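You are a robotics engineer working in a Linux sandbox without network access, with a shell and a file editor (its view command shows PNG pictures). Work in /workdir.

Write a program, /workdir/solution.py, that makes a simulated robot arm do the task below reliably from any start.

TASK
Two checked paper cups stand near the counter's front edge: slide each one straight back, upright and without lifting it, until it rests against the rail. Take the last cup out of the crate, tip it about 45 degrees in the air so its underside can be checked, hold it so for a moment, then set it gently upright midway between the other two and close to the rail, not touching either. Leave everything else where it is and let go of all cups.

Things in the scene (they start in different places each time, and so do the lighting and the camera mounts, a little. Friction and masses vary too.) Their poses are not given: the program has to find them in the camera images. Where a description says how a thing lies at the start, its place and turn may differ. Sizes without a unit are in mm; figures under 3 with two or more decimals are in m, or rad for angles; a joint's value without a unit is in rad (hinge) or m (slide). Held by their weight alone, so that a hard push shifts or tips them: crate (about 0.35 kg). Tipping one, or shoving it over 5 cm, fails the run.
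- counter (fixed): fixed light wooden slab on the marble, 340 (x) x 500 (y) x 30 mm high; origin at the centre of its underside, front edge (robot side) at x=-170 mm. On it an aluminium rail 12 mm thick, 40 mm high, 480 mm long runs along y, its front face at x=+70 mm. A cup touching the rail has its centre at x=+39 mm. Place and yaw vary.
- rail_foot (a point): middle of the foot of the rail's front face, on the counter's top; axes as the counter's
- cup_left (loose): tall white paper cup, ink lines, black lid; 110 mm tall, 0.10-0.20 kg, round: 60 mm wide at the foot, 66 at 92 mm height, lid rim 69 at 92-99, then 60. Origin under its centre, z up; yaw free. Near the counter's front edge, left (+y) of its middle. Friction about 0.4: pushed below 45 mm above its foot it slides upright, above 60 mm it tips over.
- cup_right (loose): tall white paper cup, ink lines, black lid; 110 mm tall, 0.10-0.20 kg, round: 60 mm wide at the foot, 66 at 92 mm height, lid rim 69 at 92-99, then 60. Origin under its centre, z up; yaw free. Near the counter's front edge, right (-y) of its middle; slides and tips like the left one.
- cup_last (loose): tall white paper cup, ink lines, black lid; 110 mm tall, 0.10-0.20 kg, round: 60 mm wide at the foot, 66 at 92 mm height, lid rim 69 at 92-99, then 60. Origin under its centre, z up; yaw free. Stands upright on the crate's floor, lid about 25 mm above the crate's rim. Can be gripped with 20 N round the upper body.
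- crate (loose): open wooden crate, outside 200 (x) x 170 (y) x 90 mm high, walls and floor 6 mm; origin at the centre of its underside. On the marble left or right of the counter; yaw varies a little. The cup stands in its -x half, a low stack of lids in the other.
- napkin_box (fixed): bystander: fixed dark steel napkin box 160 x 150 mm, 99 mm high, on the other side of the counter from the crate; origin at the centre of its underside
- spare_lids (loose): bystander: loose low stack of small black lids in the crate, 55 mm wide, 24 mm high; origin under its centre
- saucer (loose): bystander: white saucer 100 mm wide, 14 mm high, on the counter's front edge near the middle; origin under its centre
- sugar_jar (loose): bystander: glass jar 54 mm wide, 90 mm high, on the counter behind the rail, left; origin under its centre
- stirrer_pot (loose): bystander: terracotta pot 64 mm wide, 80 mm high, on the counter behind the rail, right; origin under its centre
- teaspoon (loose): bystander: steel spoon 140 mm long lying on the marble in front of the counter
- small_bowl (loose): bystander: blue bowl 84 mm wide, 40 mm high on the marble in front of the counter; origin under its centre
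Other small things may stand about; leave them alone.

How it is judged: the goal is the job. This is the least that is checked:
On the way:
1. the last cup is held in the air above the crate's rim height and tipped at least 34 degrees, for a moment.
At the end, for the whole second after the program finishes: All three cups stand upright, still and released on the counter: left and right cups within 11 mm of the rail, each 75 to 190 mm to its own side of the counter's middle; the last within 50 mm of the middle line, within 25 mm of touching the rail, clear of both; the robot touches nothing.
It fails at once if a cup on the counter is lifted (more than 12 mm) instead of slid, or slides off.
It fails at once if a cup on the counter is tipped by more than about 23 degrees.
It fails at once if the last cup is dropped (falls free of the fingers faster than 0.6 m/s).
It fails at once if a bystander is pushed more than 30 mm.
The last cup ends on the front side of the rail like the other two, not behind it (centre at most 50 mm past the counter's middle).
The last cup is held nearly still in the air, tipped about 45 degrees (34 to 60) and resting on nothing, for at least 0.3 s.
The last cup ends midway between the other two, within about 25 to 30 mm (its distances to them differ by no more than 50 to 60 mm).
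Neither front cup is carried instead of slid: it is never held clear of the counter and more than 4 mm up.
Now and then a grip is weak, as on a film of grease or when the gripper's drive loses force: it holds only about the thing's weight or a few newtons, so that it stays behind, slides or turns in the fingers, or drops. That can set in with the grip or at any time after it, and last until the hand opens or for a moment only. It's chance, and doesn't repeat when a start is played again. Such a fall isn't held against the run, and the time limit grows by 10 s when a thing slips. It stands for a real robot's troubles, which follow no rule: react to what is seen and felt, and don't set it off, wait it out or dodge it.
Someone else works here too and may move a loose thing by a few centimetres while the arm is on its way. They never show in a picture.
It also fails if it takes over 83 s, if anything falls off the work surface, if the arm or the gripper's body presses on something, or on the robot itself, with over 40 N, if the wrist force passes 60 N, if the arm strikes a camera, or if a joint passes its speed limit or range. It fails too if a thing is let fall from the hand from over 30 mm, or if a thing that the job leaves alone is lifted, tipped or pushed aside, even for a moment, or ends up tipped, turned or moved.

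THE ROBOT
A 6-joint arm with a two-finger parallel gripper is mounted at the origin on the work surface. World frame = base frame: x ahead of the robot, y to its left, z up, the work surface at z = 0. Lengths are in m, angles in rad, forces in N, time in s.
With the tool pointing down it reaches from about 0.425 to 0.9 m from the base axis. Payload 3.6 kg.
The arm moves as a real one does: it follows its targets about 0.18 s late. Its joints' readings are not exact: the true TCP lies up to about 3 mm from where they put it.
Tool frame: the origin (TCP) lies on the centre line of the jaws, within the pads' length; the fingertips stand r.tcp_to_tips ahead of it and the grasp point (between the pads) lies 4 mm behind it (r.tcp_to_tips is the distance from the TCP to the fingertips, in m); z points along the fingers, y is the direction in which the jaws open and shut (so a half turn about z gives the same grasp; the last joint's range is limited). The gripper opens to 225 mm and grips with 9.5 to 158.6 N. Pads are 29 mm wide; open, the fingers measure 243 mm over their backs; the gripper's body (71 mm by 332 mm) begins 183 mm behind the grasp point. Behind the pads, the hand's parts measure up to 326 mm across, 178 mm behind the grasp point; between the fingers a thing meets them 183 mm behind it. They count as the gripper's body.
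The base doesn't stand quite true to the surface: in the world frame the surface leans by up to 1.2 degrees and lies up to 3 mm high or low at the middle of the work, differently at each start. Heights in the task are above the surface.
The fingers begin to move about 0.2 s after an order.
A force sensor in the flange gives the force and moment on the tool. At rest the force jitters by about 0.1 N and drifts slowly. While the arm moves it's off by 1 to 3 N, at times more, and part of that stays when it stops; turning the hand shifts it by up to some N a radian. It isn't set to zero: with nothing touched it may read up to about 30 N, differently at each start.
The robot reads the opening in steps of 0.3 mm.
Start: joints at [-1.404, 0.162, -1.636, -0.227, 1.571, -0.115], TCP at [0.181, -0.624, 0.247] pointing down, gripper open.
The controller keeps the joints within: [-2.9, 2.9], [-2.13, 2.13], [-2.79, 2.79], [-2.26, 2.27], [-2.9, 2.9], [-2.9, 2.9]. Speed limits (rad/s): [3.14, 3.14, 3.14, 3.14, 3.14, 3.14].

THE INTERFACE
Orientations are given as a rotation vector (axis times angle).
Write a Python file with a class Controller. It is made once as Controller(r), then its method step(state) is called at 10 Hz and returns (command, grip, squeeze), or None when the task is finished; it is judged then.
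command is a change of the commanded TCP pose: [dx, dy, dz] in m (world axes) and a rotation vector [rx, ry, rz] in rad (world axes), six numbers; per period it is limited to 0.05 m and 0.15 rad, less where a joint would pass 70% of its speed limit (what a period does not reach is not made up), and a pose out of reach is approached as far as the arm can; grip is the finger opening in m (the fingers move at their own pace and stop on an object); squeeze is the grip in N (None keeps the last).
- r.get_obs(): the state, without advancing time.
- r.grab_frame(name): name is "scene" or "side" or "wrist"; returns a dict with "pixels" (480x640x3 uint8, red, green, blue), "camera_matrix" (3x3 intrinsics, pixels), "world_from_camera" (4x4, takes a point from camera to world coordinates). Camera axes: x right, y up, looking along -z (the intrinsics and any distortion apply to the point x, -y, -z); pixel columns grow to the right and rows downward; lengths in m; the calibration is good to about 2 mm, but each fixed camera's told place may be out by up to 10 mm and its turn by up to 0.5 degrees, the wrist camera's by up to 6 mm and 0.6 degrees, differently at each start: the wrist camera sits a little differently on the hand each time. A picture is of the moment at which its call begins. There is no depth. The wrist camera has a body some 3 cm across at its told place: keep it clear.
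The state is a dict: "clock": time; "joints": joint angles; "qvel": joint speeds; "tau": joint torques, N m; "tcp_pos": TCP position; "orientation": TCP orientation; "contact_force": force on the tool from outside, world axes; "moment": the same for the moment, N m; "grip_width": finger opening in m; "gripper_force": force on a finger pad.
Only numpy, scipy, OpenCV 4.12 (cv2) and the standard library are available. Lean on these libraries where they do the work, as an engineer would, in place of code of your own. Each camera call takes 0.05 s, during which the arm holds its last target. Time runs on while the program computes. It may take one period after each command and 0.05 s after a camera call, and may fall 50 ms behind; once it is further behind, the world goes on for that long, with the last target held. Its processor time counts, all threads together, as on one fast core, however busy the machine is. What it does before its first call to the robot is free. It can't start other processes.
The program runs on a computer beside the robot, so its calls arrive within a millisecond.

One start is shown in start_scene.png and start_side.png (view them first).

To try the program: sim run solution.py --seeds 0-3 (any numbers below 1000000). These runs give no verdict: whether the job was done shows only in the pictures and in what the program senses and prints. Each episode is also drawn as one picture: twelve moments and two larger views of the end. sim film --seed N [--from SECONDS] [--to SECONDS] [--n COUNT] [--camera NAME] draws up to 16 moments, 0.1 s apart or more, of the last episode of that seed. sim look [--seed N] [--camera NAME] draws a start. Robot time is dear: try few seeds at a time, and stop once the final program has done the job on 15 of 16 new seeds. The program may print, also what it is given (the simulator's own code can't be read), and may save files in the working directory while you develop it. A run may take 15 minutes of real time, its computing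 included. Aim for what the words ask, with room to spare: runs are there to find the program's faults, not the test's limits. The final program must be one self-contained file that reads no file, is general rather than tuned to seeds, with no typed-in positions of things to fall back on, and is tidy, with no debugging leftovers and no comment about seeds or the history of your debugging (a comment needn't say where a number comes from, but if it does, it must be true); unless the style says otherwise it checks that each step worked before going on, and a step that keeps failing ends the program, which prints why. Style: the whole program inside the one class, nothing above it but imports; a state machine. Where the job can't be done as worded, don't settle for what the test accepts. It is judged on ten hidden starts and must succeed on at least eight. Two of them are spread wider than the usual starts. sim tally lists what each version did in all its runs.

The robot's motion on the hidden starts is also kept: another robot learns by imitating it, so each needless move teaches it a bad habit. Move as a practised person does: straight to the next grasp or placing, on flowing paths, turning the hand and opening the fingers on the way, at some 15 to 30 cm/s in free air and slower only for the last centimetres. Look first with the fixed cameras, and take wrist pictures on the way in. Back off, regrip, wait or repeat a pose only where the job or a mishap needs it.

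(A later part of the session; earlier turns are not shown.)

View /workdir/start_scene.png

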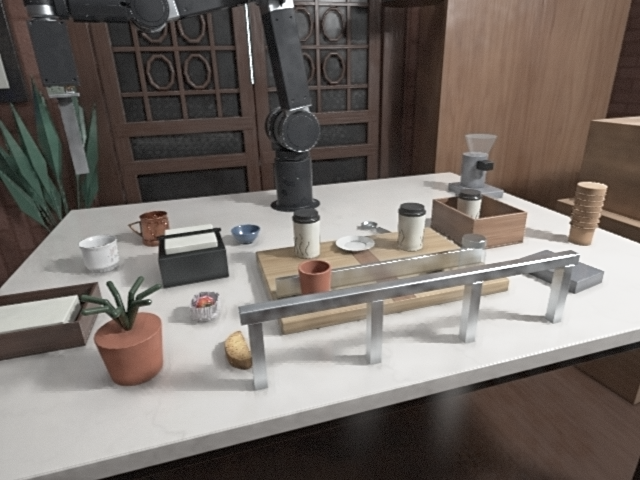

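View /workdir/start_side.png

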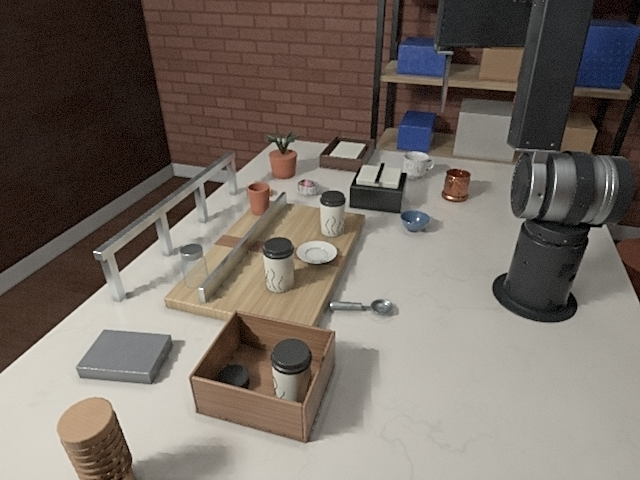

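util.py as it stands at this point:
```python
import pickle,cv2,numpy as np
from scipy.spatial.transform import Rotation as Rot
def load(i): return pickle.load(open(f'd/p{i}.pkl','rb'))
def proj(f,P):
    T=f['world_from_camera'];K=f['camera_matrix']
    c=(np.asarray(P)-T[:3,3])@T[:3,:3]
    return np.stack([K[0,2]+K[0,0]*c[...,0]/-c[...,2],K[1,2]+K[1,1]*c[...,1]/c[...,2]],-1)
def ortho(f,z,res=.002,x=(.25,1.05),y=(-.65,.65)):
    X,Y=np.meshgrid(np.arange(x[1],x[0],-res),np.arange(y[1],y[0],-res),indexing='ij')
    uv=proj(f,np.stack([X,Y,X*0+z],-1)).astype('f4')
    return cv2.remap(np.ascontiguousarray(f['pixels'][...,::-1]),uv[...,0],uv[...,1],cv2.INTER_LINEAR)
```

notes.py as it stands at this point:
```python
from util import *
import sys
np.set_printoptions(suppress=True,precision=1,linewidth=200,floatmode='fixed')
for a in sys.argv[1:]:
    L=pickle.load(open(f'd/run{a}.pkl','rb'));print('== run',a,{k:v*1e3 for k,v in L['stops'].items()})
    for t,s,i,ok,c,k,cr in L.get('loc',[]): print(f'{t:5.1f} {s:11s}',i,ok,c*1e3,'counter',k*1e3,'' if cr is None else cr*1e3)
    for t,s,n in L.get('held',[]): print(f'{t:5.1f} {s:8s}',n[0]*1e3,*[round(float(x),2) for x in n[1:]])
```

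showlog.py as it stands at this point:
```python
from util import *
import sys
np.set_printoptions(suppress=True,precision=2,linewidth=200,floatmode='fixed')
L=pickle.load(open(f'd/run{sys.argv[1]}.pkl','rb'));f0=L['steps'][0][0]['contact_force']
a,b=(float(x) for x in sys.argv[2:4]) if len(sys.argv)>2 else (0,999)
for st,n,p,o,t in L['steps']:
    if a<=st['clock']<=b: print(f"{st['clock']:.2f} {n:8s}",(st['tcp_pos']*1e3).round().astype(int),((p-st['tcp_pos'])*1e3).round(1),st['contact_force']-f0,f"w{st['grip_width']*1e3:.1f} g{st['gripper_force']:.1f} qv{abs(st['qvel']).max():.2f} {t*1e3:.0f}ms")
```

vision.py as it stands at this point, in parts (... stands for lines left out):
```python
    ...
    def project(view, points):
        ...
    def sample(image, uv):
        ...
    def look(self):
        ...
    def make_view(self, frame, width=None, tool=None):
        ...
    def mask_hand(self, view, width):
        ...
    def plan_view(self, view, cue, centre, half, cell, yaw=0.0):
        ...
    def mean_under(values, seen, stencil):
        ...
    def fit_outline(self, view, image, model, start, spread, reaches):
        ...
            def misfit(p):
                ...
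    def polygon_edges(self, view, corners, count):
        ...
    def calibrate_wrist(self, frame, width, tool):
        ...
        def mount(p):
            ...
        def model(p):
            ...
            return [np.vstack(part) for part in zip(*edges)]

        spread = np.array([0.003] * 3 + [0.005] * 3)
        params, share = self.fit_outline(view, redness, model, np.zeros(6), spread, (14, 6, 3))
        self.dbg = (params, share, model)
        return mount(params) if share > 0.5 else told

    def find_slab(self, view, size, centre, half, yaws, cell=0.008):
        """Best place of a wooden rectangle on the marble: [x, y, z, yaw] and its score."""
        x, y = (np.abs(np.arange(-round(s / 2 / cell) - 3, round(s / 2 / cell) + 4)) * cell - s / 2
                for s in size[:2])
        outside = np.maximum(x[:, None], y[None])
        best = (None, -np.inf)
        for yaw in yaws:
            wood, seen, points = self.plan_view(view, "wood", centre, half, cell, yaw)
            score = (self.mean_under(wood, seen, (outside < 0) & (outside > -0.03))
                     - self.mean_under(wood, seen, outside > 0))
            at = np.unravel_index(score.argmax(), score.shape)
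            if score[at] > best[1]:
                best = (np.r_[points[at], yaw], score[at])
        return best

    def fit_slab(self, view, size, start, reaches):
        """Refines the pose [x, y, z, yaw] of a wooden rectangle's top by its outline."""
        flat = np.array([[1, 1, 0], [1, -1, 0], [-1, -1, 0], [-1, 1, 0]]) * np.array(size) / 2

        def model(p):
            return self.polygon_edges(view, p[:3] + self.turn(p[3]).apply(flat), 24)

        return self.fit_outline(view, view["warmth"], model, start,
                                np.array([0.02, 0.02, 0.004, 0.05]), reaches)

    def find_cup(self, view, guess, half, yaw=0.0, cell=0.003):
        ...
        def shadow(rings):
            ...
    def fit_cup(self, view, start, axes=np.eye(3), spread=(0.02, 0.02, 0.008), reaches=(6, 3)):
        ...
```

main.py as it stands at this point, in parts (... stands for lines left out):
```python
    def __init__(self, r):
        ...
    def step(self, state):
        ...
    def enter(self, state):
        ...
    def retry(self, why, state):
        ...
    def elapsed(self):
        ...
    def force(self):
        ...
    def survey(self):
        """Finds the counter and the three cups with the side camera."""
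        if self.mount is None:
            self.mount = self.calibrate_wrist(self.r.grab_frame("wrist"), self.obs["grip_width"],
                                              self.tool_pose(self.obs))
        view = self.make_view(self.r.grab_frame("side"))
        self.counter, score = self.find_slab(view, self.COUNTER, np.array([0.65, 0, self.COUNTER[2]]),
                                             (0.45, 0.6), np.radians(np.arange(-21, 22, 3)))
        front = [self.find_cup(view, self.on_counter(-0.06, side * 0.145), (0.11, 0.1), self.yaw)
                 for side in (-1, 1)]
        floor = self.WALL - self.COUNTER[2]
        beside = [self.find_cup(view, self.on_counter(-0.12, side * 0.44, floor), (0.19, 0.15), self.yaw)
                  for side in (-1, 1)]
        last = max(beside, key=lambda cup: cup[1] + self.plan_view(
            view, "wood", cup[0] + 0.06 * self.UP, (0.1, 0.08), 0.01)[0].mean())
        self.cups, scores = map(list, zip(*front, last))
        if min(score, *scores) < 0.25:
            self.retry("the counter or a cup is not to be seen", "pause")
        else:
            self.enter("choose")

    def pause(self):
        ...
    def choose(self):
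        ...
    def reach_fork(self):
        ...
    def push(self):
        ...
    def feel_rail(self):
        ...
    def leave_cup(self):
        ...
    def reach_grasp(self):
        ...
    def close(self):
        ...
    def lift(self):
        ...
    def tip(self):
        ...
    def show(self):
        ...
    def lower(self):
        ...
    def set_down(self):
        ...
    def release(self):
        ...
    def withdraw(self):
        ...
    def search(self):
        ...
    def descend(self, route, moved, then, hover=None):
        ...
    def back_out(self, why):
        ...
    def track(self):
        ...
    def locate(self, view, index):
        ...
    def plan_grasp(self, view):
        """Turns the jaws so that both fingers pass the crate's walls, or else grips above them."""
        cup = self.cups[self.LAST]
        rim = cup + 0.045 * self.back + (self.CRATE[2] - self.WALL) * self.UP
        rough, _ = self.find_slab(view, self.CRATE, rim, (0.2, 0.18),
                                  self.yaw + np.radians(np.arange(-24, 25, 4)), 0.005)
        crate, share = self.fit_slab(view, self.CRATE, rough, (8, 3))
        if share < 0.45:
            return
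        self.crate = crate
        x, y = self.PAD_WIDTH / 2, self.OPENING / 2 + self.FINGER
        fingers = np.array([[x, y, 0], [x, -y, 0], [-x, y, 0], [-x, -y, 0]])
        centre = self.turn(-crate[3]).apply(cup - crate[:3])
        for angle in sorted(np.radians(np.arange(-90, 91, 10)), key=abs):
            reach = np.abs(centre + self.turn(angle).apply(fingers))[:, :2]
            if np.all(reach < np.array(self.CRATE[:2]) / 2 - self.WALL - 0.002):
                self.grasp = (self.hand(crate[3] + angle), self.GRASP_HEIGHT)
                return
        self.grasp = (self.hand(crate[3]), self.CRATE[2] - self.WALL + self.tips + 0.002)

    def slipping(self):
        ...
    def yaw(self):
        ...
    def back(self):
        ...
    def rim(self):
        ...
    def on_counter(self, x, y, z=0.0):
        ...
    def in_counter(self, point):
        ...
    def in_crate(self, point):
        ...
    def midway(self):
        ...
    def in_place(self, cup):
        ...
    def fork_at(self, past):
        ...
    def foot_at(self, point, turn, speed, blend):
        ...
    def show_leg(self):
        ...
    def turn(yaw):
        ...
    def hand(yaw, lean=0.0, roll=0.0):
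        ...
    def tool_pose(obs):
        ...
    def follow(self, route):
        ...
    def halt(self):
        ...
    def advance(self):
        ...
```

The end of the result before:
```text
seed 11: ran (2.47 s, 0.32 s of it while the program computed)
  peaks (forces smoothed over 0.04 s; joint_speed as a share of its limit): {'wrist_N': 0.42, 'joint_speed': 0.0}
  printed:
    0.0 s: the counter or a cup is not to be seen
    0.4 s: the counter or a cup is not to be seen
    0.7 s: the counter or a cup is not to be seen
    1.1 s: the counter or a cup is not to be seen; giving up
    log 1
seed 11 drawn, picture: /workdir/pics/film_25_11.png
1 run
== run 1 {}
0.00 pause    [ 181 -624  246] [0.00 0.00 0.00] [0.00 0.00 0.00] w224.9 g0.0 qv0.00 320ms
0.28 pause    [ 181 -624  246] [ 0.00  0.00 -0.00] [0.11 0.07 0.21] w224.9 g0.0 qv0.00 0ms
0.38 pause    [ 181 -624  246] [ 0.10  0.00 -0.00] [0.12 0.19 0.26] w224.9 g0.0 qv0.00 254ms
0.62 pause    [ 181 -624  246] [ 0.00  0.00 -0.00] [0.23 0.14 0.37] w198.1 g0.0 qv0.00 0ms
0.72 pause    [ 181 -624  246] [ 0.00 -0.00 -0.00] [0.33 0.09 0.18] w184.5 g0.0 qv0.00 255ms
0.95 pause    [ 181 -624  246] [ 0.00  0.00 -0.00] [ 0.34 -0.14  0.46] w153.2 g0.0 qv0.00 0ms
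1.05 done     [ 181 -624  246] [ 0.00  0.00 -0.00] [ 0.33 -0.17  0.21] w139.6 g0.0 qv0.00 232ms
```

```bash
cd /workdir; cat > t3.py <<'E'
from util import *
import sys
exec(open('head.py').read()+open('main.py').read()+open('vision.py').read())
np.set_printoptions(suppress=True,precision=3,linewidth=150)
class R:
    tcp_to_tips=.008
    def grab_frame(s,n): return s.F[n]
for i in range(12):
    r=R();st,r.F=load(i);c=Controller(r);c.obs=st
    f=c.find_cup;sc=[]
    def g(*a):
        o=f(*a);sc.append((round(float(o[1]),2),round(float(c.plan_view(a[0],'wood',o[0]+.06*c.UP,(.1,.08),.01)[0].mean()),2)));return o
    c.find_cup=g;c.survey();print(i,c.state,c.counter,sc,c.cups[2])
E
python3 t3.py
```

```text
0 choose [ 0.599  0.091  0.03  -0.052] [(0.84, 0.68), (0.85, 0.68), (0.79, 0.7), (0.38, 0.14)] [ 0.411 -0.28   0.006]
1 choose [ 0.556 -0.037  0.03   0.052] [(0.71, 0.59), (0.84, 0.66), (0.65, 0.74), (0.42, 0.05)] [ 0.351 -0.434  0.006]
2 choose [ 0.631  0.105  0.03  -0.052] [(0.84, 0.67), (0.86, 0.71), (0.73, 0.81), (0.3, 0.12)] [ 0.488 -0.292  0.006]
3 choose [0.626 0.096 0.03  0.   ] [(0.88, 0.54), (0.84, 0.67), (0.33, 0.36), (0.86, 0.63)] [0.446 0.485 0.006]
4 choose [0.618 0.064 0.03  0.   ] [(0.87, 0.52), (0.87, 0.61), (0.31, 0.37), (0.88, 0.72)] [0.456 0.429 0.006]
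5 choose [ 0.633 -0.023  0.03  -0.052] [(0.85, 0.53), (0.76, 0.71), (0.25, 0.11), (0.81, 0.69)] [0.426 0.326 0.006]
0.0 s: the counter or a cup is not to be seen
6 pause [ 1.107  0.321  0.03  -0.052] [(0.11, 0.6), (0.03, 0.43), (0.29, 0.36), (0.02, 0.07)] [ 0.883 -0.229  0.006]
7 choose [ 0.628  0.033  0.03  -0.052] [(0.86, 0.64), (0.87, 0.65), (0.62, 0.72), (0.47, 0.05)] [ 0.474 -0.375  0.006]
0.0 s: the counter or a cup is not to be seen
8 pause [1.098 0.312 0.03  0.   ] [(0.15, 0.68), (0.03, 0.53), (0.23, 0.45), (0.02, 0.18)] [ 0.87  -0.125  0.006]
9 choose [ 0.622  0.082  0.03  -0.052] [(0.81, 0.72), (0.76, 0.78), (0.81, 0.8), (0.15, 0.09)] [ 0.446 -0.305  0.006]
0.0 s: the counter or a cup is not to be seen
10 pause [ 1.115  0.32   0.03  -0.052] [(0.11, 0.74), (0.03, 0.67), (0.27, 0.58), (0.0, 0.06)] [ 0.889 -0.109  0.006]
11 choose [0.522 0.136 0.03  0.   ] [(0.8, 0.74), (0.8, 0.7), (0.75, 0.82), (0.41, 0.14)] [ 0.387 -0.238  0.006]
```

```bash
cd /workdir; python3 - <<'E'
v=open('vision.py').read()
a=v.index('    def find_slab');b=v.index('    def fit_slab')
v=v[:a]+'''    def find_slab(self, view, size, guess, half, yaws, cell=0.008):
        """Best pose [x, y, z, yaw] of a wooden rectangle within half (x, y) of guess, and its score."""
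        nx, ny = (round(s / 2 / cell) + 3 for s in size[:2])
        outside = np.maximum(np.abs(np.arange(-nx, nx + 1))[:, None] * cell - size[0] / 2,
                             np.abs(np.arange(-ny, ny + 1))[None] * cell - size[1] / 2)
        best = (None, -np.inf)
        for yaw in yaws:
            wood, seen, points = self.plan_view(view, "wood", guess, half + cell * np.array([nx, ny]),
                                                cell, yaw)
            score = (self.mean_under(wood, seen, (outside < 0) & (outside > -0.03))
                     - self.mean_under(wood, seen, outside > 0))[nx:-nx, ny:-ny]
            at = np.unravel_index(score.argmax(), score.shape)
            if score[at] > best[1]:
                best = (np.r_[points[nx:-nx, ny:-ny][at], yaw], score[at])
        return best

'''+v[b:]
open('vision.py','w').write(v)
m=open('main.py').read()
m=m.replace("np.array([0.65, 0, self.COUNTER[2]])","np.array([0.6, 0, self.COUNTER[2]])").replace("(0.45, 0.6), np","(0.2, 0.28), np").replace("rim, (0.2, 0.18)","rim, (0.07, 0.06)")
open('main.py','w').write(m)
E
python3 t3.py | cut -c1-60; cat head.py main.py vision.py wrap.txt > dev.py; sim run dev.py --seeds 11; python3 notes.py 2; python3 showlog.py 2
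```

```text
0 choose [ 0.597  0.088  0.03  -0.052] [(0.83, 0.69), (0.85,
1 choose [ 0.554 -0.042  0.03   0.052] [(0.71, 0.59), (0.84,
2 choose [ 0.629  0.103  0.03  -0.052] [(0.84, 0.68), (0.87,
3 choose [0.624 0.096 0.03  0.   ] [(0.88, 0.54), (0.85, 0.6
4 choose [0.616 0.064 0.03  0.   ] [(0.88, 0.52), (0.88, 0.6
5 choose [ 0.639 -0.026  0.03  -0.052] [(0.85, 0.53), (0.76,
6 choose [0.581 0.055 0.03  0.052] [(0.87, 0.56), (0.86, 0.6
7 choose [ 0.626  0.039  0.03  -0.052] [(0.85, 0.64), (0.86,
8 choose [ 0.596  0.08   0.03  -0.052] [(0.89, 0.61), (0.87,
9 choose [ 0.62   0.079  0.03  -0.052] [(0.81, 0.72), (0.75,
10 choose [0.648 0.112 0.03  0.   ] [(0.85, 0.61), (0.75, 0.
11 choose [0.528 0.136 0.03  0.   ] [(0.79, 0.74), (0.8, 0.7
seed 11: ran (23.67 s, 0.07 s of it while the program computed)
  peaks (forces smoothed over 0.04 s; joint_speed as a share of its limit): {'wrist_N': 23.81, 'joint_speed': 0.29}
  printed:
    22.3 s: all three cups stand at the rail
    log 2
seed 11 drawn, picture: /workdir/pics/film_26_11.png
1 run
== run 2 {0: array([675.0, -41.6,  26.7]), 1: array([684.1, 216.9,  25.7])}
  2.6 reach_fork  0 True [576.9 -35.0  20.6] counter [648.0 112.0  30.0   0.0] 
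  3.0 reach_fork  0 True [576.5 -38.2  26.1] counter [634.8  98.0  24.1 -19.9] 
  3.5 reach_fork  0 True [576.7 -39.0  26.6] counter [636.6  96.7  19.6 -23.4] 
  6.3 leave_cup   0 True [671.7 -40.3  28.6] counter [636.6  96.7  19.6 -23.4] 
  7.1 reach_fork  1 True [585.5 220.5  23.3] counter [636.6  96.7  19.6 -23.4] 
  7.5 reach_fork  1 True [586.3 221.3  21.5] counter [636.6  96.7  19.6 -23.4] 
  8.0 reach_fork  1 True [587.7 220.0  26.2] counter [638.5  95.6  21.8 -23.1] 
  8.4 reach_fork  1 True [587.8 219.5  25.3] counter [640.0  95.0  22.5 -24.1] 
 11.1 leave_cup   1 True [680.9 218.1  27.0] counter [640.0  95.0  22.5 -24.1] 
 12.0 reach_grasp 2 False [465.0 504.0   6.0] counter [640.0  95.0  22.5 -24.1] 
 12.5 reach_grasp 2 True [451.8 502.1  -8.9] counter [640.0  95.0  22.5 -24.1] 
 12.9 reach_grasp 2 True [455.2 499.1  -7.2] counter [640.0  95.0  22.5 -24.1] [477.0 496.1  73.8 -30.3]
 13.4 reach_grasp 2 True [456.9 499.1  -5.4] counter [640.0  95.0  22.5 -24.1] [477.2 496.4  76.4 -28.6]
 13.8 reach_grasp 2 True [458.0 500.1  -2.8] counter [640.0  95.0  22.5 -24.1] [478.4 496.2  77.3 -22.6]
 22.3 withdraw    0 True [674.2 -40.6  28.2] counter [640.0  95.0  22.5 -24.1] [478.4 496.2  77.3 -22.6]
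 22.3 withdraw    1 True [680.6 216.8  26.4] counter [640.0  95.0  22.5 -24.1] [478.4 496.2  77.3 -22.6]
 22.3 withdraw    2 True [669.7  88.4  28.4] counter [640.0  95.0  22.5 -24.1] [478.4 496.2  77.3 -22.6]
 14.5 lift     [ 0.9 -0.4 44.4] 0.43
 14.9 lift     [ 0.9 -0.4 44.5] 0.45
 15.4 tip      [ 0.8 -0.4 44.8] 0.45
 15.8 tip      [ 0.7 -0.4 44.9] 0.45
 16.3 tip      [ 0.6 -0.4 44.4] 0.42
 16.7 tip      [ 0.4 -0.4 45.2] 0.45
 17.2 show     [ 0.4 -0.3 45.3] 0.47
 17.6 show     [ 0.4 -0.3 45.1] 0.47
 18.1 show     [ 0.4 -0.2 45.3] 0.47
 18.5 lower    [ 0.6 -0.3 44.8] 0.47
 19.0 lower    [ 0.6 -0.3 45.0] 0.45
 19.4 lower    [ 0.7 -0.4 44.9] 0.45
 19.9 lower    [ 0.7 -0.4 44.7] 0.45
0.00 reach_fork [ 181 -624  246] [ 2.80  4.80 -0.40] [0.00 0.00 0.00] w224.9 g0.0 qv0.00 291ms
0.27 reach_fork [ 181 -624  246] [ 8.40 14.50 -1.30] [ 0.11 -0.13  0.18] w224.9 g0.0 qv0.00 0ms
0.37 reach_fork [ 181 -622  245] [16.30 26.70 -1.80] [-0.09 -1.74 -0.01] w224.9 g0.0 qv0.13 0ms
0.47 reach_fork [ 185 -615  244] [24.00 39.10 -2.60] [-2.01 -2.61 -0.32] w216.6 g0.0 qv0.25 0ms
0.57 reach_fork [ 192 -604  244] [30.10 50.40 -4.20] [-1.38 -0.01 -0.79] w203.6 g0.0 qv0.36 0ms
0.67 reach_fork [ 201 -587  243] [33.50 56.90 -5.10] [-0.12 -1.11 -0.87] w190.3 g0.0 qv0.44 0ms
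0.77 reach_fork [ 213 -568  241] [34.90 59.90 -5.70] [ 1.24 -1.07 -1.59] w176.7 g0.0 qv0.49 0ms
0.87 reach_fork [ 225 -546  240] [35.20 60.90 -5.90] [ 1.50 -1.96  1.34] w163.2 g0.0 qv0.48 0ms
0.97 reach_fork [ 238 -524  238] [35.30 61.30 -6.00] [ 1.24 -0.58  0.60] w149.9 g0.0 qv0.46 1ms
1.07 reach_fork [ 251 -502  236] [35.30 61.40 -6.10] [0.48 0.38 0.02] w136.3 g0.0 qv0.44 1ms
1.17 reach_fork [ 264 -479  234] [35.20 61.50 -6.00] [-0.20 -0.44 -1.42] w122.7 g0.0 qv0.41 0ms
1.27 reach_fork [ 277 -457  232] [35.20 61.50 -6.00] [-0.04  0.30 -0.59] w109.1 g0.0 qv0.38 0ms
1.37 reach_fork [ 290 -434  230] [35.20 61.50 -6.00] [ 0.32 -2.94 -0.59] w95.8 g0.0 qv0.38 0ms
1.47 reach_fork [ 304 -411  228] [35.10 61.60 -6.00] [ 1.92 -1.81 -0.81] w82.3 g0.0 qv0.41 0ms
1.57 reach_fork [ 317 -389  226] [35.10 61.60 -6.00] [ 0.87 -0.39  1.39] w68.7 g0.0 qv0.43 0ms
1.67 reach_fork [ 330 -366  224] [35.10 61.70 -5.90] [ 0.75 -0.02  0.93] w55.1 g0.0 qv0.45 0ms
1.77 reach_fork [ 343 -344  222] [35.00 61.70 -5.90] [1.74 1.01 2.98] w41.8 g0.0 qv0.47 1ms
1.87 reach_fork [ 356 -321  220] [35.00 61.80 -5.90] [ 0.32 -0.25  1.53] w36.6 g0.0 qv0.50 0ms
1.97 reach_fork [ 369 -299  218] [35.00 61.90 -5.80] [ 1.36 -0.28 -0.68] w36.0 g0.0 qv0.51 0ms
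2.07 reach_fork [ 382 -276  216] [34.90 61.90 -5.80] [ 0.37 -0.04  0.43] w36.0 g0.0 qv0.53 0ms
2.17 reach_fork [ 395 -254  214] [34.90 62.00 -5.80] [ 2.29  0.59 -1.39] w36.0 g0.0 qv0.54 0ms
2.27 reach_fork [ 408 -231  212] [34.90 62.10 -5.70] [0.78 0.24 0.08] w36.0 g0.0 qv0.56 0ms
2.37 reach_fork [ 421 -209  210] [34.90 62.00 -5.90] [ 3.08 -0.05 -0.30] w36.0 g0.0 qv0.56 1ms
2.47 reach_fork [ 434 -186  210] [34.40 62.00 -7.90] [ 1.36 -1.29  1.18] w36.0 g0.0 qv0.57 0ms
2.57 reach_fork [ 448 -163  209] [ 32.00  69.70 -12.80] [0.97 0.57 1.18] w36.0 g0.0 qv0.57 70ms
2.72 reach_fork [ 465 -133  207] [ 21.00  55.10 -13.30] [ 0.53 -1.77  0.80] w36.0 g0.0 qv0.47 0ms
2.82 reach_fork [ 474 -111  204] [ 16.30  46.10 -18.00] [ 4.89 -0.16  1.74] w36.0 g0.0 qv0.51 0ms
2.92 reach_fork [482 -91 200] [ 12.70  35.70 -26.60] [1.24 1.82 2.07] w36.0 g0.0 qv0.41 0ms
3.02 reach_fork [488 -75 194] [ 10.20  25.40 -49.00] [2.40 2.23 1.79] w36.0 g0.0 qv0.40 68ms
3.17 reach_fork [495 -59 181] [  5.90  12.60 -55.10] [0.57 1.24 3.85] w36.0 g0.0 qv0.58 0ms
3.27 reach_fork [499 -53 164] [  4.10   9.50 -58.00] [2.95 1.61 1.31] w36.0 g0.0 qv0.85 0ms
3.37 reach_fork [501 -49 143] [  3.40   7.60 -54.70] [1.15 2.75 0.37] w36.0 g0.0 qv0.90 0ms
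3.47 reach_fork [504 -46 124] [  3.10   6.40 -52.70] [2.51 0.74 2.83] w36.0 g0.0 qv0.90 60ms
3.62 reach_fork [506 -42  99] [  1.70   3.70 -36.10] [1.92 0.21 2.14] w36.0 g0.0 qv0.67 0ms
3.72 push     [508 -40  86] [  6.00   2.40 -27.10] [ 1.12  1.95 -0.23] w36.0 g0.0 qv0.65 0ms
3.82 push     [509 -39  75] [ 16.00   0.80 -17.50] [ 1.14  1.69 -1.46] w36.0 g0.0 qv0.45 0ms
3.92 push     [512 -38  67] [ 25.70  -0.50 -10.30] [2.45 1.65 1.38] w36.0 g0.0 qv0.30 0ms
4.02 push     [516 -37  60] [35.30 -1.90 -3.20] [-0.19  2.01 -1.18] w36.0 g0.0 qv0.30 0ms
4.12 push     [528 -37  58] [36.40 -1.50 -1.90] [-0.45  0.12 -0.72] w36.0 g0.0 qv0.32 0ms
4.22 push     [543 -38  59] [34.40 -0.70 -3.10] [-0.42  1.63 -0.91] w36.0 g0.5 qv0.33 0ms
4.32 push     [557 -39  59] [33.40 -0.60 -3.90] [ 1.14  0.27 -0.83] w36.0 g0.3 qv0.34 0ms
4.42 push     [569 -39  59] [33.50 -0.60 -3.80] [1.42 1.18 0.93] w36.0 g0.4 qv0.35 0ms
4.52 push     [582 -39  59] [32.00 -0.50 -3.70] [0.45 1.49 0.88] w36.0 g0.4 qv0.35 0ms
4.62 push     [595 -40  58] [26.90 -0.50 -3.60] [-0.34  1.22  0.60] w36.0 g0.4 qv0.34 0ms
4.72 push     [607 -40  58] [18.90 -0.30 -3.40] [1.10 1.04 1.22] w36.0 g0.4 qv0.30 0ms
4.82 feel_rail [617 -40  57] [10.60 -0.10 -2.70] [1.40 1.06 1.09] w36.0 g0.3 qv0.23 0ms
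4.92 feel_rail [623 -40  56] [ 5.70  0.10 -1.80] [1.50 1.08 0.79] w36.0 g0.4 qv0.14 0ms
5.02 feel_rail [626 -40  56] [ 3.50  0.10 -1.30] [1.13 0.15 1.18] w36.0 g0.4 qv0.07 0ms
5.12 feel_rail [627 -40  56] [ 2.80  0.20 -1.00] [0.21 1.23 1.79] w36.0 g0.4 qv0.04 0ms
5.22 feel_rail [629 -40  55] [ 2.60  0.20 -0.80] [0.57 1.01 1.03] w36.0 g0.4 qv0.03 0ms
5.32 feel_rail [630 -41  55] [ 2.60  0.20 -0.70] [0.28 1.18 1.30] w36.0 g0.4 qv0.03 0ms
5.42 feel_rail [631 -41  55] [ 2.60  0.20 -0.60] [0.47 1.13 1.52] w36.0 g0.4 qv0.03 0ms
5.52 feel_rail [632 -41  55] [ 2.60  0.20 -0.60] [0.82 1.22 1.49] w36.0 g0.4 qv0.03 0ms
5.62 feel_rail [633 -41  55] [ 2.60  0.20 -0.60] [0.56 1.17 1.32] w36.0 g0.4 qv0.03 0ms
5.72 feel_rail [634 -41  55] [ 2.60  0.30 -0.50] [0.42 0.51 1.22] w36.0 g0.4 qv0.03 0ms
5.82 feel_rail [635 -41  55] [ 2.70  0.20 -0.50] [-2.02  0.77  2.91] w36.0 g1.5 qv0.02 0ms
5.92 leave_cup [635 -41  55] [-5.40  0.10  2.60] [-8.74  1.70  7.70] w36.0 g4.7 qv0.02 0ms
6.02 leave_cup [635 -41  55] [-16.30   0.40   8.10] [-9.35  1.73  9.32] w36.0 g5.5 qv0.00 0ms
6.12 leave_cup [634 -41  56] [-27.90   0.50  13.10] [ 3.34  0.48 -1.48] w36.0 g0.5 qv0.12 0ms
6.22 leave_cup [628 -39  60] [-30.00  -0.40  12.90] [3.33 1.73 0.42] w36.0 g0.0 qv0.29 0ms
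6.32 reach_fork [616 -39  65] [-23.30  -0.50  24.60] [ 1.80  0.85 -0.30] w36.0 g0.0 qv0.33 50ms
6.47 reach_fork [603 -40  73] [-13.30   6.20  28.30] [ 0.46  1.24 -2.98] w36.0 g0.0 qv0.28 0ms
6.57 reach_fork [597 -40  82] [-12.30  18.00  29.30] [2.01 1.07 0.83] w36.0 g0.0 qv0.37 0ms
6.67 reach_fork [591 -38  93] [-12.00  33.90  28.60] [ 1.41 -0.91  0.06] w36.0 g0.0 qv0.38 1ms
6.77 reach_fork [585 -29 102] [-12.20  49.30  27.70] [ 1.81 -0.37  0.32] w36.0 g0.0 qv0.36 0ms
6.87 reach_fork [580 -15 112] [-12.80  60.90  26.50] [ 2.40 -0.68  0.24] w36.0 g0.0 qv0.34 0ms
6.97 reach_fork [574   4 121] [-13.10  67.50  26.00] [ 4.62 -1.75  0.87] w36.0 g0.0 qv0.41 0ms
7.07 reach_fork [567  28 128] [-19.20  82.60  28.90] [ 1.33  0.49 -0.18] w36.0 g0.0 qv0.47 44ms
7.22 reach_fork [559  61 139] [-19.20  74.00  24.80] [ 3.11 -2.81 -0.36] w36.0 g0.0 qv0.45 0ms
7.32 reach_fork [551  87 147] [-18.40  69.00  23.10] [ 0.37 -0.72 -0.15] w36.0 g0.0 qv0.56 0ms
7.42 reach_fork [542 114 155] [-15.70  59.50  20.30] [ 0.42  1.96 -0.10] w36.0 g0.0 qv0.52 0ms
7.52 reach_fork [535 138 161] [-13.90  55.30  18.30] [-0.75  2.54  0.25] w36.0 g0.0 qv0.45 59ms
7.67 reach_fork [526 164 168] [-8.10 40.20  8.60] [1.85 1.34 0.82] w36.0 g0.0 qv0.31 0ms
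7.77 reach_fork [521 179 172] [-5.40 33.70 -2.70] [1.52 0.22 2.29] w36.0 g0.0 qv0.31 0ms
7.87 reach_fork [517 192 174] [ -2.80  25.70 -17.60] [1.65 0.76 2.08] w36.0 g0.0 qv0.27 0ms
7.97 reach_fork [515 203 173] [  0.50  15.60 -46.60] [-0.20  2.70  0.74] w36.0 g0.0 qv0.26 48ms
8.12 reach_fork [518 215 164] [ -1.00   4.80 -57.50] [0.92 1.41 4.62] w36.0 g0.0 qv0.49 0ms
8.22 reach_fork [519 218 146] [ -0.90   2.40 -56.70] [1.55 1.33 3.08] w36.0 g0.0 qv0.76 0ms
8.32 reach_fork [519 219 124] [ -0.70   1.60 -48.80] [1.70 0.36 0.68] w36.0 g0.0 qv0.76 1ms
8.42 reach_fork [520 220 105] [ -0.70   0.90 -42.70] [ 0.96  0.68 -0.04] w36.0 g0.0 qv0.68 34ms
8.57 push     [521 221  85] [  4.20   0.20 -27.70] [ 1.65 -0.03  0.68] w36.0 g0.0 qv0.44 0ms
8.67 push     [522 221  74] [ 13.60  -0.40 -19.40] [1.20 0.52 1.03] w36.0 g0.0 qv0.38 0ms
8.77 push     [524 222  66] [ 24.10  -1.50 -11.10] [1.40 1.15 2.08] w36.0 g0.0 qv0.27 0ms
8.87 push     [526 221  57] [35.00 -1.20 -2.60] [-0.44  0.59 -1.14] w36.0 g0.0 qv0.25 0ms
8.97 push     [538 221  55] [36.80 -1.00 -0.60] [-0.13  0.82 -1.34] w36.0 g0.0 qv0.29 1ms
9.07 push     [553 221  57] [33.90 -1.10 -2.60] [1.05 0.65 2.42] w36.0 g0.0 qv0.33 0ms
9.17 push     [567 220  57] [33.30 -0.70 -2.80] [1.16 0.15 1.04] w36.0 g0.2 qv0.32 0ms
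9.27 push     [580 219  56] [33.40 -0.20 -2.70] [0.21 0.13 0.74] w36.0 g0.3 qv0.33 0ms
9.37 push     [593 218  56] [31.60  0.10 -2.60] [0.15 0.93 0.16] w36.0 g0.3 qv0.34 0ms
9.47 push     [606 218  56] [26.20  0.10 -2.50] [ 1.45  0.93 -0.35] w36.0 g0.3 qv0.33 1ms
9.57 push     [618 218  56] [18.20  0.30 -2.40] [1.47 0.32 1.00] w36.0 g0.2 qv0.29 0ms
9.67 feel_rail [627 218  55] [10.30  0.30 -1.80] [2.42 0.88 0.38] w36.0 g0.2 qv0.21 1ms
9.77 feel_rail [632 218  55] [ 5.50  0.30 -1.20] [1.93 1.03 1.21] w36.0 g0.3 qv0.13 1ms
9.87 feel_rail [636 218  54] [ 3.40  0.30 -1.00] [1.20 1.19 1.69] w36.0 g0.3 qv0.06 0ms
9.97 feel_rail [637 218  54] [ 2.80  0.30 -0.80] [0.42 1.14 1.50] w36.0 g0.3 qv0.04 0ms
10.07 feel_rail [638 218  54] [ 2.60  0.30 -0.70] [0.71 1.05 1.50] w36.0 g0.3 qv0.03 0ms
10.17 feel_rail [639 218  54] [ 2.60  0.30 -0.70] [0.79 0.89 1.67] w36.0 g0.3 qv0.03 0ms
10.27 feel_rail [640 218  54] [ 2.60  0.30 -0.60] [1.28 0.86 1.63] w36.0 g0.3 qv0.03 0ms
10.37 feel_rail [641 218  54] [ 2.60  0.30 -0.60] [0.77 1.19 0.72] w36.0 g0.3 qv0.03 0ms
10.47 feel_rail [642 218  54] [ 2.60  0.20 -0.50] [1.10 1.44 0.93] w36.0 g0.3 qv0.03 0ms
10.57 feel_rail [643 218  54] [ 2.60  0.30 -0.60] [1.11 1.30 0.90] w36.0 g0.3 qv0.03 0ms
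10.67 leave_cup [644 218  54] [-5.40  0.10  2.60] [-3.76  0.85  4.05] w36.0 g2.2 qv0.02 0ms
10.77 leave_cup [644 218  54] [-16.40   0.40   8.10] [-4.06  0.49  4.57] w36.0 g2.7 qv0.00 0ms
10.87 leave_cup [644 218  54] [-27.90   0.80  13.20] [ 3.46  1.51 -1.20] w36.0 g0.0 qv0.12 0ms
10.97 leave_cup [637 217  59] [-30.20   2.20  13.10] [4.37 0.94 0.23] w36.0 g0.0 qv0.26 0ms
11.07 reach_grasp [626 217  64] [-23.70   2.10  24.80] [1.07 0.95 1.16] w36.0 g0.0 qv0.29 31ms
11.22 reach_grasp [612 218  72] [-14.70   6.30  28.10] [ 1.31  0.69 -1.26] w36.0 g0.0 qv0.25 0ms
11.32 reach_grasp [606 219  81] [-15.60  16.60  28.60] [2.85 0.19 1.62] w36.0 g0.0 qv0.33 0ms
11.42 reach_grasp [598 222  90] [-16.40  30.70  29.00] [-0.76 -1.33 -0.56] w36.0 g0.0 qv0.41 0ms
11.52 reach_grasp [590 229  98] [-19.00  45.90  28.50] [ 1.61 -0.51 -0.01] w36.0 g0.0 qv0.45 0ms
11.62 reach_grasp [582 243 108] [-22.60  57.10  26.40] [ 2.29 -0.94  0.22] w44.3 g0.0 qv0.49 0ms
11.72 reach_grasp [573 261 117] [-24.70  63.10  25.30] [ 3.87 -1.76  0.98] w57.3 g0.0 qv0.52 0ms
11.82 reach_grasp [562 283 124] [-25.70  65.70  24.90] [ 3.83 -1.29  0.94] w70.6 g0.0 qv0.53 0ms
11.92 reach_grasp [552 306 132] [-26.20  67.00  24.80] [1.60 0.73 0.46] w84.2 g0.0 qv0.53 1ms
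12.02 reach_grasp [541 329 140] [-32.40  80.30  28.60] [2.99 1.52 1.54] w91.1 g0.0 qv0.52 37ms
12.17 reach_grasp [527 360 151] [-29.20  72.80  24.40] [ 2.38 -0.44 -1.45] w92.0 g0.0 qv0.46 0ms
12.27 reach_grasp [516 386 162] [-28.00  67.80  20.00] [3.28 0.53 2.35] w92.0 g0.0 qv0.54 0ms
12.37 reach_grasp [505 412 171] [-24.10  58.50  16.10] [1.40 1.60 1.85] w92.0 g0.0 qv0.49 0ms
12.47 reach_grasp [494 434 178] [-26.10  49.90  13.50] [1.82 1.96 0.14] w92.0 g0.0 qv0.44 106ms
12.62 reach_grasp [482 459 186] [-20.90  32.50   3.10] [ 2.46 -0.14  0.61] w92.0 g0.0 qv0.27 0ms
12.72 reach_grasp [474 473 190] [-17.70  24.70  -8.30] [2.20 1.01 0.87] w92.0 g0.0 qv0.22 0ms
12.82 reach_grasp [466 484 190] [-12.70  16.40 -21.30] [2.38 1.82 2.80] w92.0 g0.0 qv0.17 0ms
12.92 reach_grasp [459 491 185] [ -4.90   9.00 -39.70] [-0.73 -0.36 -0.94] w92.0 g0.0 qv0.12 125ms
13.07 reach_grasp [457 499 175] [ -2.20   0.20 -41.30] [0.76 1.20 4.50] w92.0 g0.0 qv0.33 0ms
13.17 reach_grasp [456 500 160] [ -1.20  -0.90 -33.70] [2.49 1.29 1.50] w92.0 g0.0 qv0.40 0ms
13.27 reach_grasp [456 500 146] [ -0.70  -0.60 -32.30] [1.89 0.54 0.10] w92.0 g0.0 qv0.33 0ms
13.37 reach_grasp [456 500 135] [ -0.00  -0.80 -45.40] [2.66 1.07 0.66] w92.0 g0.0 qv0.32 117ms
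13.52 reach_grasp [456 500 119] [  0.40  -0.90 -45.40] [ 1.70 -0.59  3.82] w92.0 g0.0 qv0.36 0ms
13.62 reach_grasp [456 501 104] [  0.30  -1.40 -44.30] [1.63 1.24 0.10] w92.0 g0.0 qv0.47 1ms
13.72 reach_grasp [456 500  86] [  0.70  -1.30 -37.10] [1.77 0.70 0.51] w92.0 g0.0 qv0.44 0ms
13.82 reach_grasp [456 500  71] [  2.00  -0.40 -28.10] [0.92 1.76 0.41] w92.0 g0.0 qv0.38 37ms
13.97 close    [456 500  55] [  2.10  -0.30 -12.50] [ 3.19  1.35 -0.41] w92.0 g0.0 qv0.21 1ms
14.07 close    [456 501  49] [ 1.60 -0.80 -6.20] [1.73 1.22 0.75] w92.0 g0.0 qv0.13 0ms
14.17 close    [456 501  45] [ 1.50 -1.00 -2.60] [ 1.85  0.56 -0.09] w92.0 g0.0 qv0.06 0ms
14.27 close    [457 501  44] [ 1.00 -0.80 -1.40] [2.11 1.45 0.73] w83.7 g0.0 qv0.02 0ms
14.37 close    [458 501  43] [ 0.50 -0.50 -1.10] [1.86 1.15 0.60] w70.9 g0.0 qv0.01 0ms
14.47 lift     [458 500  43] [ 0.10 -0.40 12.50] [1.05 1.35 1.93] w67.0 g20.0 qv0.01 32ms
14.62 lift     [458 500  43] [-0.30 -0.20 27.50] [1.56 1.43 1.98] w67.0 g20.0 qv0.00 0ms
14.72 lift     [455 497  44] [ 2.70  2.70 46.60] [ 1.22  1.54 -6.69] w67.0 g20.0 qv0.33 0ms
14.82 lift     [454 496  55] [ 3.50  3.50 55.80] [ 2.79  2.45 -3.85] w67.0 g20.0 qv0.39 0ms
14.92 lift     [455 497  72] [ 2.70  2.90 64.60] [ 3.34  1.22 -2.34] w67.0 g20.0 qv0.50 31ms
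15.07 lift     [455 497  98] [ 2.10  2.40 51.70] [ 2.05  1.68 -2.95] w67.0 g20.0 qv0.46 0ms
15.17 tip      [455 497 115] [ 3.90 -2.10 44.30] [ 1.57  0.21 -1.39] w67.0 g20.0 qv0.50 0ms
15.27 tip      [455 497 132] [  6.50 -11.30  34.70] [ 1.41  2.01 -0.53] w67.0 g20.0 qv0.35 0ms
15.37 tip      [456 495 145] [ 14.10 -32.80  26.00] [ 0.70  3.15 -1.98] w67.0 g20.0 qv0.23 25ms
15.52 tip      [463 488 164] [ 14.80 -46.50   6.90] [1.17 7.28 1.27] w67.0 g20.0 qv0.28 0ms
15.62 tip      [467 473 168] [ 18.10 -53.00   1.70] [ 1.73  3.69 -0.47] w67.0 g20.0 qv0.57 0ms
15.72 tip      [474 454 170] [ 18.40 -55.50  -1.60] [2.06 1.12 0.43] w67.0 g20.0 qv0.65 0ms
15.82 tip      [481 434 170] [ 22.30 -67.00  -3.10] [ 1.93  0.94 -1.14] w67.0 g20.0 qv0.64 34ms
15.97 tip      [491 405 169] [ 20.10 -59.90  -3.10] [ 2.34  3.39 -1.60] w67.0 g20.0 qv0.61 0ms
16.07 tip      [499 384 168] [ 19.80 -59.50  -3.00] [ 3.08  0.43 -0.83] w67.0 g20.0 qv0.78 0ms
16.17 tip      [507 360 167] [ 19.30 -57.40  -2.60] [ 2.72 -0.58 -1.82] w67.0 g20.0 qv0.77 0ms
16.27 tip      [514 338 166] [ 22.90 -67.30  -3.10] [ 3.28 -2.71 -3.23] w67.0 g20.0 qv0.76 30ms
16.42 tip      [526 309 166] [ 19.00 -59.90  -4.10] [-0.27  4.68 -1.09] w67.0 g20.0 qv0.70 0ms
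16.52 tip      [535 287 166] [ 17.40 -59.00  -5.60] [ 2.46 -1.65 -1.62] w67.0 g20.0 qv0.90 0ms
16.62 tip      [542 264 167] [ 15.90 -52.90  -6.70] [ 2.45  0.19 -0.66] w67.0 g20.0 qv0.88 0ms
16.72 tip      [546 243 163] [ 19.00 -50.90  -3.40] [-0.44 -2.35 -3.20] w67.0 g20.0 qv0.83 28ms
16.87 tip      [555 217 161] [ 13.80 -34.80  -2.50] [ 3.21  0.18 -2.04] w67.0 g20.0 qv0.60 0ms
16.97 tip      [560 203 161] [ 10.50 -25.90  -2.40] [ 2.26 -2.63 -3.78] w67.0 g20.0 qv0.60 0ms
17.07 tip      [564 190 161] [  7.20 -16.20  -2.00] [ 2.27 -4.26 -4.90] w67.0 g20.0 qv0.44 0ms
17.17 show     [567 182 160] [ 4.30 -7.80 -1.70] [ 2.88 -4.47 -3.64] w67.0 g20.0 qv0.29 25ms
17.32 show     [570 175 160] [ 1.50 -1.60 -1.40] [ 2.11 -2.44 -3.88] w67.0 g20.0 qv0.11 0ms
17.42 show     [571 174 160] [ 0.70 -0.40 -1.10] [ 2.60 -2.39 -3.59] w67.0 g20.0 qv0.05 0ms
17.52 show     [571 174 160] [ 0.30 -0.00 -0.90] [ 2.50 -1.87 -3.90] w67.0 g20.0 qv0.02 0ms
17.62 show     [571 174 159] [ 0.20  0.20 -0.80] [ 2.80 -1.72 -3.90] w67.0 g20.0 qv0.01 32ms
17.77 show     [571 174 159] [ 0.10  0.30 -0.70] [ 2.61 -1.93 -3.58] w67.0 g20.0 qv0.00 0ms
17.87 show     [571 174 159] [ 0.10  0.30 -0.60] [ 2.48 -2.03 -3.60] w67.0 g20.0 qv0.00 0ms
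17.97 show     [571 174 159] [ 0.10  0.30 -0.50] [ 2.44 -1.85 -3.79] w67.0 g20.0 qv0.00 0ms
18.07 show     [571 174 159] [ 0.10  0.20 -0.40] [ 2.67 -1.97 -3.78] w67.0 g20.0 qv0.00 27ms
18.22 lower    [571 174 159] [ 2.40 -2.40 -1.20] [ 2.33 -1.71 -3.64] w67.0 g20.0 qv0.00 1ms
18.32 lower    [571 174 159] [ 7.10 -7.50 -3.10] [ 2.57 -1.90 -3.71] w67.0 g20.0 qv0.00 1ms
18.42 lower    [572 172 158] [ 13.30 -13.30  -5.10] [ 0.68 -3.45 -5.40] w67.0 g20.0 qv0.24 1ms
18.52 lower    [575 167 157] [ 22.60 -22.70  -8.50] [ 1.10 -3.13 -4.32] w67.0 g20.0 qv0.39 35ms
18.67 lower    [583 159 154] [ 23.80 -24.20  -9.20] [ 0.55 -2.32 -3.81] w67.0 g20.0 qv0.58 0ms
18.77 lower    [590 151 150] [ 25.30 -24.80  -8.40] [ 0.50 -1.83 -1.73] w67.0 g20.0 qv0.85 0ms
18.87 lower    [598 141 146] [ 24.80 -24.50  -8.30] [ 4.36 -1.98 -0.31] w67.0 g20.0 qv0.86 0ms
18.97 lower    [607 132 142] [ 26.70 -26.40  -8.80] [ 1.13 -0.20 -0.76] w67.0 g20.0 qv0.86 26ms
19.12 lower    [619 119 138] [ 20.30 -19.80  -6.60] [ 0.18  0.51 -1.24] w67.0 g20.0 qv0.71 0ms
19.22 lower    [626 110 135] [ 16.70 -15.20  -4.70] [ 2.05  0.95 -1.36] w67.0 g20.0 qv0.77 0ms
19.32 lower    [633 103 132] [ 14.00 -10.20  -8.20] [ 3.65  1.55 -0.59] w67.0 g20.0 qv0.60 0ms
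19.42 lower    [638  98 130] [ 15.10  -6.20 -19.60] [ 2.06  2.51 -0.69] w67.0 g20.0 qv0.42 25ms
19.57 lower    [644  93 125] [ 13.00  -2.50 -23.20] [ 1.16  1.29 -0.15] w67.0 g20.0 qv0.19 0ms
19.67 lower    [649  92 118] [ 12.20  -1.80 -24.70] [ 2.52  0.67 -0.32] w67.0 g20.0 qv0.23 0ms
19.77 lower    [654  91 108] [ 11.30  -1.50 -22.70] [ 3.25  0.90 -1.97] w67.0 g20.0 qv0.23 0ms
19.87 lower    [658  90  99] [  9.40  -1.40 -19.20] [ 1.72  0.66 -2.30] w67.0 g20.0 qv0.21 23ms
20.02 set_down [663  89  89] [  4.40  -0.50 -10.10] [ 2.06  1.10 -1.91] w67.0 g20.0 qv0.13 0ms
20.12 set_down [666  89  84] [ 1.90 -0.10 -7.00] [ 3.36  1.19 -2.10] w67.0 g20.0 qv0.10 0ms
20.22 set_down [667  89  81] [ 0.50  0.10 -5.50] [ 2.62  1.61 -1.44] w67.0 g20.0 qv0.06 0ms
20.32 set_down [669  88  80] [-0.90  0.20 -5.80] [ 2.33  0.90 -1.27] w67.0 g20.0 qv0.05 1ms
20.42 set_down [670  88  79] [-2.10  0.20 -6.50] [ 2.39  0.65 -1.43] w67.0 g20.0 qv0.05 0ms
20.52 set_down [671  88  78] [-3.20  0.20 -7.30] [ 1.87  0.94 -1.15] w67.0 g20.0 qv0.04 0ms
20.62 set_down [671  88  77] [-3.40  0.20 -7.50] [ 2.43  0.30 -0.88] w67.0 g20.0 qv0.04 0ms
20.72 set_down [670  88  74] [-2.10  0.20 -6.30] [ 1.56  1.11 -2.01] w67.0 g20.0 qv0.04 0ms
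20.82 set_down [669  88  72] [-1.10  0.20 -5.50] [ 2.10  1.01 -1.26] w67.0 g20.0 qv0.04 0ms
20.92 release  [670  88  72] [0.00 0.00 0.00] [-3.02  0.82 17.18] w67.0 g20.0 qv0.06 0ms
21.02 release  [671  88  72] [-1.00 -0.10 -0.20] [-4.43  1.24 23.65] w67.0 g20.0 qv0.00 0ms
21.12 release  [671  88  72] [-1.00 -0.00 -0.10] [-4.51  1.34 23.41] w67.0 g20.0 qv0.00 0ms
21.22 release  [669  88  71] [ 0.60 -0.00  0.90] [3.11 0.87 1.82] w75.3 g0.0 qv0.04 0ms
21.32 withdraw [668  88  70] [2.00 0.10 7.80] [ 2.19  0.53 -0.06] w87.8 g0.0 qv0.04 0ms
21.42 withdraw [668  88  70] [ 1.30  0.10 19.10] [2.66 1.01 0.86] w91.4 g0.0 qv0.07 0ms
21.52 withdraw [668  88  71] [ 1.80  0.30 36.30] [ 2.75  0.41 -3.00] w92.0 g0.0 qv0.19 0ms
21.62 withdraw [668  88  79] [ 1.70  0.40 48.30] [ 1.99  1.09 -2.74] w92.0 g0.0 qv0.32 0ms
21.72 withdraw [669  88  94] [ 0.60  0.50 53.40] [ 1.66  0.59 -1.34] w92.0 g0.0 qv0.45 0ms
21.82 withdraw [669  88 112] [ 0.00  0.60 52.30] [0.04 0.65 0.11] w92.0 g0.0 qv0.52 0ms
21.92 withdraw [669  88 131] [-0.30  0.60 46.00] [3.24 3.24 1.00] w92.0 g0.0 qv0.52 0ms
22.02 withdraw [669  88 149] [-0.50  0.70 36.80] [1.49 2.02 0.55] w92.0 g0.0 qv0.46 0ms
22.12 withdraw [669  88 164] [-0.40  0.70 26.90] [1.11 0.39 1.87] w92.0 g0.0 qv0.37 0ms
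22.22 withdraw [669  88 176] [-0.20  0.70 17.10] [2.02 0.13 1.62] w92.0 g0.0 qv0.27 0ms
22.32 done     [669  88 184] [-0.00  0.80  8.70] [2.19 1.44 1.00] w92.0 g0.0 qv0.17 67ms
```

View /workdir/pics/film_26_11.png

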